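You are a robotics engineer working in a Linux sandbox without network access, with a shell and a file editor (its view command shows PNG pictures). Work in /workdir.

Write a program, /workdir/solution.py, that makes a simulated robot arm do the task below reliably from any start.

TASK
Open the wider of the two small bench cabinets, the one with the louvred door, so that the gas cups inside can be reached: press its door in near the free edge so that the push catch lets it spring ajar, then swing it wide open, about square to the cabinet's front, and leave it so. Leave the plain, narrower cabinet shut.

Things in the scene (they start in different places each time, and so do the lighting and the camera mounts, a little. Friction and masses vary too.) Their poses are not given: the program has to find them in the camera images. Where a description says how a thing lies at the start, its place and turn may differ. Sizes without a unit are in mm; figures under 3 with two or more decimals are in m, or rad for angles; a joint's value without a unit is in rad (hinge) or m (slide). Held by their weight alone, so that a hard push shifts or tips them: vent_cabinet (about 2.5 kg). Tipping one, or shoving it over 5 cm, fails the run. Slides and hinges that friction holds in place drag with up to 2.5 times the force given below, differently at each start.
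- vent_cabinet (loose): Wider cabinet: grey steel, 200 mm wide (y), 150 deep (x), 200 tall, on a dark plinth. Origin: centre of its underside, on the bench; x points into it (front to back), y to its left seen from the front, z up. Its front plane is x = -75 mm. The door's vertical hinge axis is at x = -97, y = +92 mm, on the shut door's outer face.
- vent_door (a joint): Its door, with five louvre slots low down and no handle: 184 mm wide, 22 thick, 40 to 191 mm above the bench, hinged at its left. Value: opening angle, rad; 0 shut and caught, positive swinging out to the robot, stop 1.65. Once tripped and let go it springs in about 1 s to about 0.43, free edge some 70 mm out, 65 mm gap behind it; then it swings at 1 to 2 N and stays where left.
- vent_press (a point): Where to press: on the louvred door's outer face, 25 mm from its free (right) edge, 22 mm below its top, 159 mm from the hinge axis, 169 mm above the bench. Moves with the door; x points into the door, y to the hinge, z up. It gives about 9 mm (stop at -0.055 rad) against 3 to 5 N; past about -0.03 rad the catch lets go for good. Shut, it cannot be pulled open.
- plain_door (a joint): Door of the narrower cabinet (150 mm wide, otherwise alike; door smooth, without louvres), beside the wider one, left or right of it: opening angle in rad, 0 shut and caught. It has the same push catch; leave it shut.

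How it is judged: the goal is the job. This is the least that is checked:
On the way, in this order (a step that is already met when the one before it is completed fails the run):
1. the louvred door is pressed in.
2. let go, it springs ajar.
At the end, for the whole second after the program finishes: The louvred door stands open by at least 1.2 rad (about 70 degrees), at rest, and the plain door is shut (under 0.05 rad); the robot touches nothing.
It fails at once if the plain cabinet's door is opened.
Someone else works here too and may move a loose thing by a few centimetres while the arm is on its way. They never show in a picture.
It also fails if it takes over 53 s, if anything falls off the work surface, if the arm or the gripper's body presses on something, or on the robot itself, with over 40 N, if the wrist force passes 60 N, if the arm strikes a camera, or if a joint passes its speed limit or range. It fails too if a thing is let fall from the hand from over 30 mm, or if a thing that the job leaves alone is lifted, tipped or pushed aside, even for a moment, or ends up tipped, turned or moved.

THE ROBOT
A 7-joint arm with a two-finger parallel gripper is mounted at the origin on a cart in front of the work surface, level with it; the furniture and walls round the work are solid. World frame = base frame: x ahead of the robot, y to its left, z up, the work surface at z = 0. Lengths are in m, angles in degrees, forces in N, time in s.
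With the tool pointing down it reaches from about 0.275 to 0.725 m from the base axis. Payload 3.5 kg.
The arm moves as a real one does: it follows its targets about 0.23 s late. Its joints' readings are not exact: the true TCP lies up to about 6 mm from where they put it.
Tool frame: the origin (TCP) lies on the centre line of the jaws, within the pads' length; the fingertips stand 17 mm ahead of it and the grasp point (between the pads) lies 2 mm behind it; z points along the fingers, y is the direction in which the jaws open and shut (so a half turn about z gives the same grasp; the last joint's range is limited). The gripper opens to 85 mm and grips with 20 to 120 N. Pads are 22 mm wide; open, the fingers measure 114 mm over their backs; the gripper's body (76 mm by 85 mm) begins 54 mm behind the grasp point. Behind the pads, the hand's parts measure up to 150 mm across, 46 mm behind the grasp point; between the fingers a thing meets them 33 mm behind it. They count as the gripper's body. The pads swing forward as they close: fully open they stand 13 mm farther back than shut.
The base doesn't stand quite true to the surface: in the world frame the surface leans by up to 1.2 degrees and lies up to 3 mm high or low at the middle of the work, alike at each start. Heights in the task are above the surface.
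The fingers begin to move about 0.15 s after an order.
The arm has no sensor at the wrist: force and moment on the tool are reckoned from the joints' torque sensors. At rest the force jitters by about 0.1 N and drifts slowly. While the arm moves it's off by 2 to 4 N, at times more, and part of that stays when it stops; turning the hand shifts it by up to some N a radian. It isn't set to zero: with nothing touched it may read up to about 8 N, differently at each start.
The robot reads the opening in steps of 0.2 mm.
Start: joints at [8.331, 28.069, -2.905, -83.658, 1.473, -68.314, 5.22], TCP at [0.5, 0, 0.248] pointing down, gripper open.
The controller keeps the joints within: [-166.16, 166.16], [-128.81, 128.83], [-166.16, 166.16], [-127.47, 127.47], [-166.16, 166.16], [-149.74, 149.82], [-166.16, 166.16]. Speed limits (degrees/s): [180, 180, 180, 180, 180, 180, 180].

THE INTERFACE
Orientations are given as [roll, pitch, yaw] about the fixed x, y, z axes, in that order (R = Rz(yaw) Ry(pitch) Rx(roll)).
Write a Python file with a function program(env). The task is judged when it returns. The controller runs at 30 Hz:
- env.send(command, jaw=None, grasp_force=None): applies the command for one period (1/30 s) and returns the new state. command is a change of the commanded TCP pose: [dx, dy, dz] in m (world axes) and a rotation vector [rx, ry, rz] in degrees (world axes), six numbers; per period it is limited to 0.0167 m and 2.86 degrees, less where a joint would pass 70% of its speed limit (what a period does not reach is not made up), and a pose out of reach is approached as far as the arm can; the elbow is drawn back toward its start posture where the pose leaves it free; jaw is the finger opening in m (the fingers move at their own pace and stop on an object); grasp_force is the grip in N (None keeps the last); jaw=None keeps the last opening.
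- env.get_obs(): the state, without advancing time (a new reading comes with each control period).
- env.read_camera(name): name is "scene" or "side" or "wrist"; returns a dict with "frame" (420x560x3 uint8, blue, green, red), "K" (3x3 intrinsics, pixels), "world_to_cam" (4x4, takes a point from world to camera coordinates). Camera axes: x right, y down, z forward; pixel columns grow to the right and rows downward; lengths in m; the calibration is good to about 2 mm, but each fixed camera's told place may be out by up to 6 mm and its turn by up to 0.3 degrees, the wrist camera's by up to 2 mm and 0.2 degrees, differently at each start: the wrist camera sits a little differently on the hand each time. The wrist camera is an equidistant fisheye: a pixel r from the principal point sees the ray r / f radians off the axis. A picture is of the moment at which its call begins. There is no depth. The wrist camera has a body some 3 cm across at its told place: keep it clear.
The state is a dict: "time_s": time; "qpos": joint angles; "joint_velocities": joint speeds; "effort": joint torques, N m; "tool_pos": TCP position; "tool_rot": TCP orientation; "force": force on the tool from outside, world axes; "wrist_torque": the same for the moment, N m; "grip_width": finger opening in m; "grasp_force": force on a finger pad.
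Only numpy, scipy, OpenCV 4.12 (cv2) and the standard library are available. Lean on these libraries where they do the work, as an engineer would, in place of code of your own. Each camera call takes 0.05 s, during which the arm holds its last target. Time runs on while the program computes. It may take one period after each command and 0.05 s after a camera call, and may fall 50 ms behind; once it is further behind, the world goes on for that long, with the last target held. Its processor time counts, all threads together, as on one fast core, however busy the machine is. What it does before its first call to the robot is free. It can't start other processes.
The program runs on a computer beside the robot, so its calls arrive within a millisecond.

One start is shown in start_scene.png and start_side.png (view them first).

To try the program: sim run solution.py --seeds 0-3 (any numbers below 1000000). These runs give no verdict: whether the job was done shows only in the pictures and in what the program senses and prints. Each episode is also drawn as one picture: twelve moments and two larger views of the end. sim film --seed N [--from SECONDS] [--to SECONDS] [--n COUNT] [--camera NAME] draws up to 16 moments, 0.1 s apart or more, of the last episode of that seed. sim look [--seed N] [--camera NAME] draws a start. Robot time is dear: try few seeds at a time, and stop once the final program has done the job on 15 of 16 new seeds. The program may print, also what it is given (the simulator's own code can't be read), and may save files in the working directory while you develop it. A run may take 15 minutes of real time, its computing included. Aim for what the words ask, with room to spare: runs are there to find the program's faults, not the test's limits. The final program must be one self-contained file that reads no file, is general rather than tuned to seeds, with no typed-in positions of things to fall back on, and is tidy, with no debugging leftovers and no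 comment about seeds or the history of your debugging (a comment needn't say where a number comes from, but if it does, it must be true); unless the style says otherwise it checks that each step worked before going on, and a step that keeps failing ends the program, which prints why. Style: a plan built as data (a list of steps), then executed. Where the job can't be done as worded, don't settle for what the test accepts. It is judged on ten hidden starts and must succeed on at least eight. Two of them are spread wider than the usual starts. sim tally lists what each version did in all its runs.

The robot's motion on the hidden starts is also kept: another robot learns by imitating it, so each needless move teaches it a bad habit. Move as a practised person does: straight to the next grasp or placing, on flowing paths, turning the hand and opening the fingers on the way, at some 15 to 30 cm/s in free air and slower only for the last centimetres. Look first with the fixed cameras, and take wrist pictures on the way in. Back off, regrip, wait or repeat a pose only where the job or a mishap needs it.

View /workdir/start_scene.png

View /workdir/start_side.png

```bash
cd /workdir; ls -la; sim --help; sim run --help; sim look --help; sim film --help; python3 -V; nproc
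```

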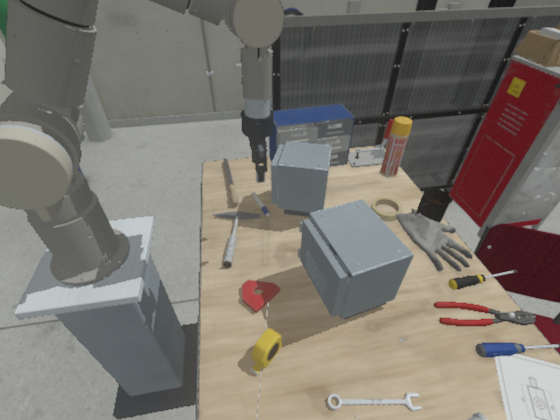

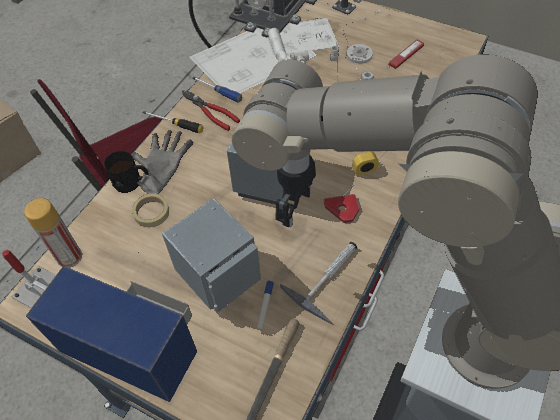

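```text
total 684
drwxr-xr-x  3 agent agent   4096 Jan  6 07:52 .
drwxr-xr-x 23 root  root    4096 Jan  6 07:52 ..
drwxr-xr-x  2 agent agent   4096 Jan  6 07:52 pics
-rw-r--r--  1 agent agent 315322 Jan  1  1970 start_scene.png
-rw-r--r--  1 agent agent 369144 Jan  1  1970 start_side.png
usage: sim [-h] {run,look,film,tally} ...

positional arguments:
  {run,look,film,tally}

options:
  -h, --help            show this help message and exit
usage: sim run [-h] [--seeds SEEDS] [--film] program

positional arguments:
  program

options:
  -h, --help     show this help message and exit
  --seeds SEEDS
  --film
usage: sim look [-h] [--seed SEED] [--camera CAMERA]

options:
  -h, --help       show this help message and exit
  --seed SEED
  --camera CAMERA
usage: sim film [-h] [--seed SEED] [--from START] [--to STOP] [--n N]
                [--camera CAMERA]

options:
  -h, --help       show this help message and exit
  --seed SEED
  --from START
  --to STOP
  --n N
  --camera CAMERA
Python 3.13.15
4
```

```bash
cd /workdir; for s in 0 1 2 3 4 5; do sim look --seed $s; done; sim look --seed 0 --camera wrist; ls -la pics; sim tally; python3 -c "import cv2,scipy,numpy;print(cv2.__version__,scipy.__version__,numpy.__version__)"; pip list 2>/dev/null
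```

```text
picture: /workdir/pics/look_1.png
picture: /workdir/pics/look_2.png
picture: /workdir/pics/look_3.png
picture: /workdir/pics/look_4.png
picture: /workdir/pics/look_5.png
picture: /workdir/pics/look_6.png
picture: /workdir/pics/look_7.png
total 2264
drwxr-xr-x 2 agent agent   4096 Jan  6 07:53 .
drwxr-xr-x 3 agent agent   4096 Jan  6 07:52 ..
-rw-r--r-- 1 agent agent 313152 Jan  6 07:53 look_1.png
-rw-r--r-- 1 agent agent 323281 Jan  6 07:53 look_2.png
-rw-r--r-- 1 agent agent 324027 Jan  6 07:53 look_3.png
-rw-r--r-- 1 agent agent 323706 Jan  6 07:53 look_4.png
-rw-r--r-- 1 agent agent 324966 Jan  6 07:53 look_5.png
-rw-r--r-- 1 agent agent 329169 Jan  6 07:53 look_6.png
-rw-r--r-- 1 agent agent 355029 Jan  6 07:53 look_7.png
no runs yet
4.12.0 1.16.1 2.3.5
```

```bash
cd /workdir; python3 -c "
import cv2,numpy as np
im=[cv2.imread(f'pics/look_{i}.png') for i in range(1,7)]
print([i.shape for i in im])
cv2.imwrite('m.png',np.vstack([np.hstack(im[:3]),np.hstack(im[3:])]))"
```

View /workdir/m.png

View /workdir/pics/look_7.png

```text
[(420, 560, 3), (420, 560, 3), (420, 560, 3), (420, 560, 3), (420, 560, 3), (420, 560, 3)]
```

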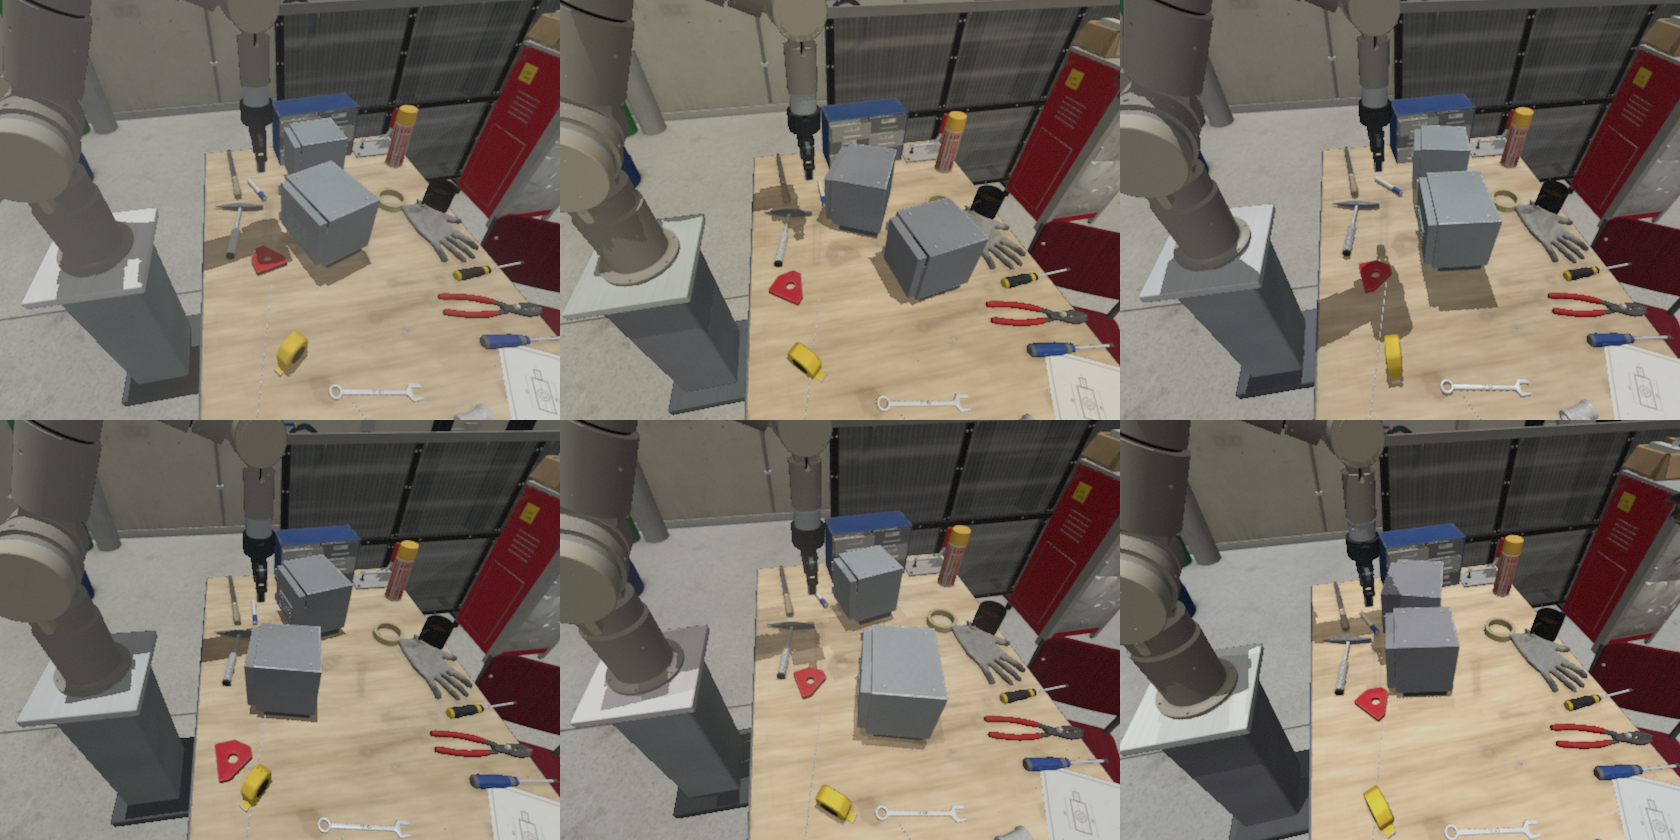

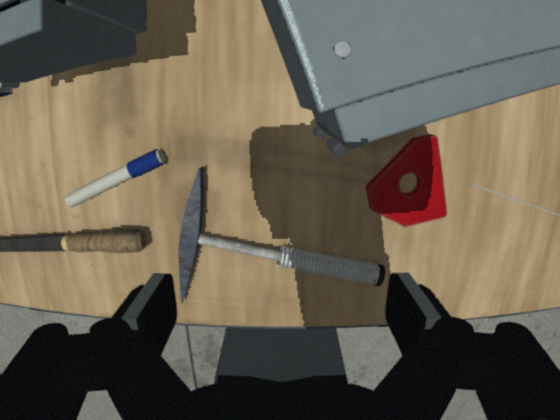

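```bash
cd /workdir; mkdir -p data dev; cat > dev/grab.py <<'E'
import pickle, os, numpy as np
def program(env):
    o=env.get_obs()
    d={'obs':o}
    for c in ('scene','side','wrist'): d[c]=env.read_camera(c)
    n=len([f for f in os.listdir('/workdir/data') if f.startswith('g')])
    import hashlib
    h=hashlib.md5(d['scene']['frame'].tobytes()).hexdigest()[:6]
    pickle.dump(d,open(f'/workdir/data/g_{h}.pkl','wb'))
    np.set_printoptions(precision=4,suppress=True)
    print(h,o)
    for c in ('scene','side','wrist'):
        print(c,d[c]['K'],np.linalg.inv(d[c]['world_to_cam']),d[c].keys())
E
time sim run dev/grab.py --seeds 0-3; ls data pics
```

```text
seed 0: ran (1.45 s)
  peaks (forces smoothed over 0.04 s; joint_speed as a share of its limit): {'wrist_N': 0.07, 'joint_speed': 0.0}
  printed:
    985d75 {'time_s': 0.0, 'qpos': array([  8.3254,  28.0718,  -2.8064, -84.028 ,   1.5295, -68.3112,
             5.2198]), 'joint_velocities': array([-0.0813, -0.078 , -0.0797, -0.0124,  0.07  ,  0.2857,  0.0317]), 'effort': array([ -1.0881, -78.2237,  -9.6747,  23.1657,  -3.164 ,  -1.0792,
            -0.0792]), 'tool_pos': array([0.4971, 0.0008, 0.2461]), 'tool_rot': array([-179.9374,    0.3836,    0.0551]), 'force': array([ 2.7012,  3.5752, -5.8853]), 'wrist_torque': array([ 0.3345, -0.4022, -0.0929]), 'grasp_force': 0.0, 'grip_width': 0.085324}
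    scene [[307.4243   0.     278.0581]
     [  0.     307.4243 211.9894]
     [  0.       0.       1.    ]] [[ 0.9866 -0.1216  0.1088  0.4408]
     [-0.1626 -0.6753  0.7194 -0.6698]
     [-0.014  -0.7275 -0.686   0.6984]
     [ 0.      0.      0.      1.    ]] dict_keys(['frame', 'K', 'world_to_cam'])
    side [[553.1801   0.     287.6121]
     [  0.     553.1801 211.6278]
     [  0.       0.       1.    ]] [[-0.8781 -0.3806  0.29    0.1434]
     [-0.4783  0.7147 -0.5104  0.6332]
     [-0.013  -0.5869 -0.8096  1.2232]
     [ 0.      0.      0.      1.    ]] dict_keys(['frame', 'K', 'world_to_cam'])
    wrist [[371.4621   0.     280.4712]
     [  0.     371.4621 212.4303]
     [  0.       0.       1.    ]] [[ 0.0005 -0.9597 -0.2811  0.567 ]
     [-1.     -0.0004 -0.0003  0.0008]
     [ 0.0002  0.2811 -0.9597  0.3706]
     [ 0.      0.      0.      1.    ]] dict_keys(['frame', 'K', 'world_to_cam'])
seed 1: ran (1.45 s)
  peaks (forces smoothed over 0.04 s; joint_speed as a share of its limit): {'wrist_N': 0.07, 'joint_speed': 0.0}
  printed:
    b076be {'time_s': 0.0, 'qpos': array([  8.3255,  28.0719,  -2.8066, -84.0281,   1.5295, -68.3109,
             5.2196]), 'joint_velocities': array([-0.0591, -0.0214,  0.211 ,  0.1195,  0.0891,  0.17  ,  0.0753]), 'effort': array([  3.2375, -76.4387,  -5.1159,  23.5517,  -1.3339,   0.1153,
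            -0.3561]), 'tool_pos': array([0.4971, 0.0008, 0.2461]), 'tool_rot': array([-179.9375,    0.3835,    0.0553]), 'force': array([ 0.0858, -4.5608, -1.5487]), 'wrist_torque': array([-0.0811,  0.11  , -0.3581]), 'grasp_force': 0.0, 'grip_width': 0.085324}
    scene [[307.4243   0.     278.0581]
     [  0.     307.4243 211.9894]
     [  0.       0.       1.    ]] [[ 0.9842 -0.1151  0.1344  0.457 ]
     [-0.1768 -0.6768  0.7146 -0.6514]
     [ 0.0087 -0.7271 -0.6865  0.7011]
     [ 0.      0.      0.      1.    ]] dict_keys(['frame', 'K', 'world_to_cam'])
    side [[553.1801   0.     287.6121]
     [  0.     553.1801 211.6278]
     [  0.       0.       1.    ]] [[-0.8892 -0.369   0.2706  0.1608]
     [-0.4575  0.7284 -0.5101  0.6383]
     [-0.0089 -0.5773 -0.8165  1.2466]
     [ 0.      0.      0.      1.    ]] dict_keys(['frame', 'K', 'world_to_cam'])
    wrist [[371.4621   0.     280.4712]
     [  0.     371.4621 212.4303]
     [  0.       0.       1.    ]] [[ 0.0005 -0.9597 -0.2811  0.567 ]
     [-1.     -0.0004 -0.0003  0.0008]
     [ 0.0002  0.2811 -0.9597  0.3706]
     [ 0.      0.      0.      1.    ]] dict_keys(['frame', 'K', 'world_to_cam'])
seed 2: ran (1.45 s)
  peaks (forces smoothed over 0.04 s; joint_speed as a share of its limit): {'wrist_N': 0.07, 'joint_speed': 0.0}
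  printed:
    b9bb55 {'time_s': 0.0, 'qpos': array([  8.3257,  28.0719,  -2.8065, -84.028 ,   1.5294, -68.3108,
             5.2197]), 'joint_velocities': array([ 0.166 ,  0.0394,  0.1378, -0.1235,  0.0703,  0.0922,  0.0282]), 'effort': array([  1.008 , -78.0977,  -7.5917,  24.4264,  -2.6044,  -0.1116,
            -0.0095]), 'tool_pos': array([0.4971, 0.0008, 0.2461]), 'tool_rot': array([-179.9375,    0.3833,    0.0555]), 'force': array([-0.2164, -0.7904, -5.3573]), 'wrist_torque': array([ 0.4418, -0.037 , -0.0149]), 'grasp_force': 0.0, 'grip_width': 0.085324}
    scene [[307.4243   0.     278.0581]
     [  0.     307.4243 211.9894]
     [  0.       0.       1.    ]] [[ 0.9875 -0.0989  0.1231  0.4361]
     [-0.1572 -0.6879  0.7086 -0.6701]
     [ 0.0146 -0.719  -0.6948  0.7069]
     [ 0.      0.      0.      1.    ]] dict_keys(['frame', 'K', 'world_to_cam'])
    side [[553.1801   0.     287.6121]
     [  0.     553.1801 211.6278]
     [  0.       0.       1.    ]] [[-0.8734 -0.3878  0.2945  0.1659]
     [-0.4864  0.7221 -0.4919  0.6332]
     [-0.0219 -0.5729 -0.8193  1.2417]
     [ 0.      0.      0.      1.    ]] dict_keys(['frame', 'K', 'world_to_cam'])
    wrist [[371.4621   0.     280.4712]
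     [  0.     371.4621 212.4303]
     [  0.       0.       1.    ]] [[ 0.0005 -0.9597 -0.2811  0.567 ]
     [-1.     -0.0004 -0.0003  0.0008]
     [ 0.0002  0.2811 -0.9597  0.3706]
     [ 0.      0.      0.      1.    ]] dict_keys(['frame', 'K', 'world_to_cam'])
seed 3: ran (1.45 s)
  peaks (forces smoothed over 0.04 s; joint_speed as a share of its limit): {'wrist_N': 0.07, 'joint_speed': 0.0}
  printed:
    dc6412 {'time_s': 0.0, 'qpos': array([  8.3256,  28.0719,  -2.8066, -84.028 ,   1.5297, -68.3109,
             5.2197]), 'joint_velocities': array([ 0.0865,  0.0694,  0.0164, -0.088 , -0.0035, -0.0384,  0.0083]), 'effort': array([  0.1866, -74.6701,  -7.7125,  21.397 ,  -1.865 ,  -0.6637,
             0.0549]), 'tool_pos': array([0.4971, 0.0008, 0.2461]), 'tool_rot': array([-179.9373,    0.3835,    0.0552]), 'force': array([2.0379, 0.7576, 1.6861]), 'wrist_torque': array([ 0.0314, -0.2025,  0.0402]), 'grasp_force': 0.0, 'grip_width': 0.085324}
    scene [[307.4243   0.     278.0581]
     [  0.     307.4243 211.9894]
     [  0.       0.       1.    ]] [[ 0.9914 -0.0664  0.1131  0.4456]
     [-0.1279 -0.6803  0.7217 -0.6584]
     [ 0.029  -0.7299 -0.6829  0.7112]
     [ 0.      0.      0.      1.    ]] dict_keys(['frame', 'K', 'world_to_cam'])
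    side [[553.1801   0.     287.6121]
     [  0.     553.1801 211.6278]
     [  0.       0.       1.    ]] [[-0.8438 -0.4457  0.2989  0.1429]
     [-0.5365  0.6868 -0.4903  0.6308]
     [ 0.0132 -0.5741 -0.8187  1.2382]
     [ 0.      0.      0.      1.    ]] dict_keys(['frame', 'K', 'world_to_cam'])
    wrist [[371.4621   0.     280.4712]
     [  0.     371.4621 212.4303]
     [  0.       0.       1.    ]] [[ 0.0005 -0.9597 -0.2811  0.567 ]
     [-1.     -0.0004 -0.0003  0.0008]
     [ 0.0002  0.2811 -0.9597  0.3706]
     [ 0.      0.      0.      1.    ]] dict_keys(['frame', 'K', 'world_to_cam'])
4 run
data:
g_985d75.pkl
g_b076be.pkl
g_b9bb55.pkl
g_dc6412.pkl

pics:
look_1.png
look_2.png
look_3.png
look_4.png
look_5.png
look_6.png
look_7.png

real	0m5.505s
user	0m0.022s
sys	0m0.013s
```

```bash
cd /workdir; cd data; mv g_985d75.pkl s0.pkl; mv g_b076be.pkl s1.pkl; mv g_b9bb55.pkl s2.pkl; mv g_dc6412.pkl s3.pkl; cd ..; python3 -c "
import cv2,numpy as np,pickle
rows=[]
for i in range(4):
  d=pickle.load(open(f'data/s{i}.pkl','rb'))
  rows.append(np.hstack([d[c]['frame'] for c in ('scene','side','wrist')]))
cv2.imwrite('m.png',np.vstack(rows))
d=pickle.load(open(f'data/s0.pkl','rb'))
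a=cv2.resize(d['scene']['frame'][100:290,240:420],None,fx=5,fy=5,interpolation=cv2.INTER_CUBIC)
d=pickle.load(open(f'data/s3.pkl','rb'))
b=cv2.resize(d['side']['frame'][130:320,140:320],None,fx=5,fy=5,interpolation=cv2.INTER_CUBIC)
cv2.imwrite('m2.png',np.hstack([a,b]))
"
```

View /workdir/m.png

View /workdir/m2.png

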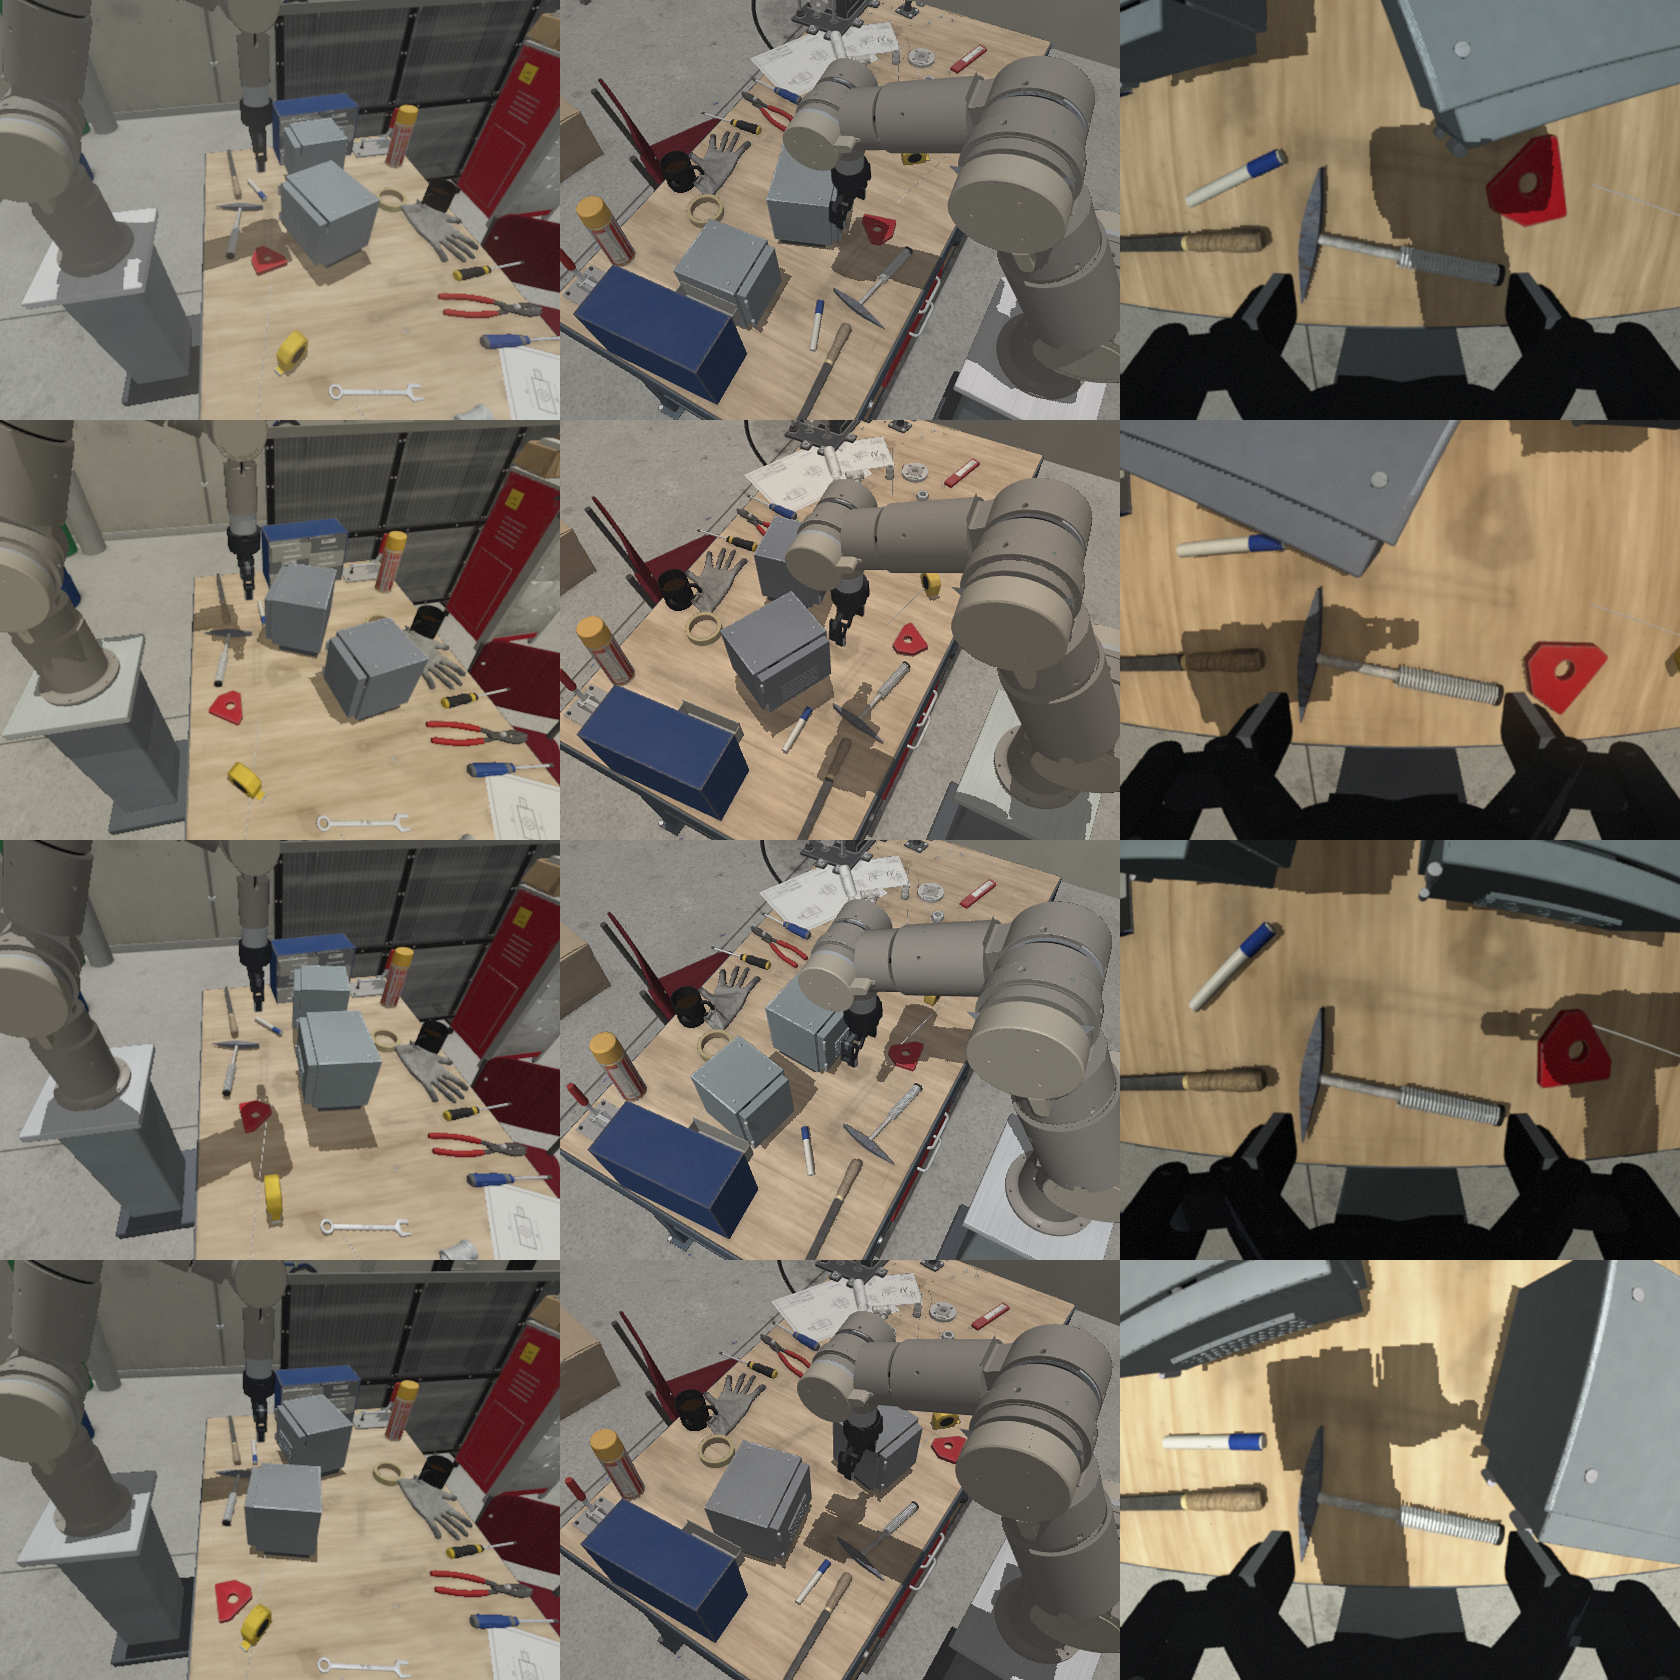

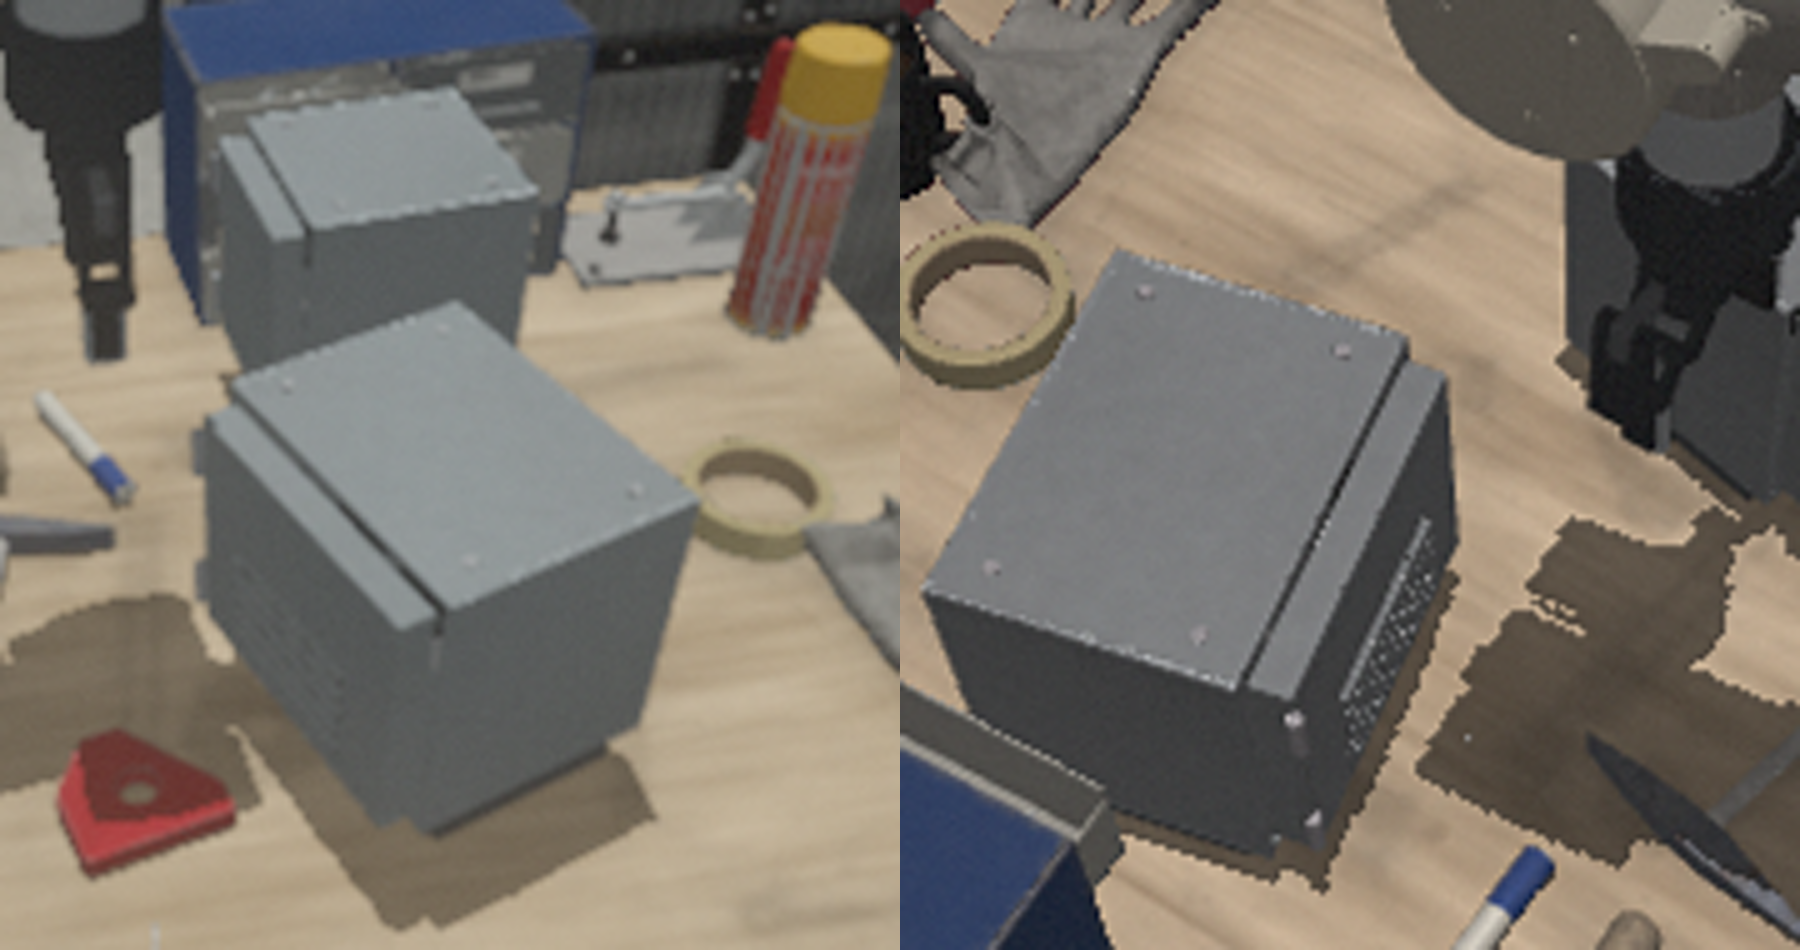

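```bash
cd /workdir; cat > dev/grab.py <<'E'
import pickle, os, hashlib
def program(env):
    d={'obs':env.get_obs()}
    for c in ('scene','side','wrist'): d[c]=env.read_camera(c)
    h=hashlib.md5(d['scene']['frame'].tobytes()).hexdigest()[:6]
    pickle.dump(d,open(f'/workdir/data/g_{h}.pkl','wb'))
    print('H',h)
E
sim run dev/grab.py --seeds 4-15 > o.txt; python3 - <<'E'
import re,os,cv2,pickle,numpy as np
t=open('o.txt').read()
for s,h in re.findall(r'seed (\d+):.*?H (\w+)',t,re.S): os.rename(f'data/g_{h}.pkl',f'data/s{s}.pkl')
T=[]
for i in range(4,16):
  d=pickle.load(open(f'data/s{i}.pkl','rb'))
  T.append(np.hstack([d['scene']['frame'][70:370,190:490],d['side']['frame'][70:370,110:410]]))
cv2.imwrite('m.png',np.vstack([np.hstack(T[i:i+3]) for i in range(0,12,3)]))
E
```

View /workdir/m.png

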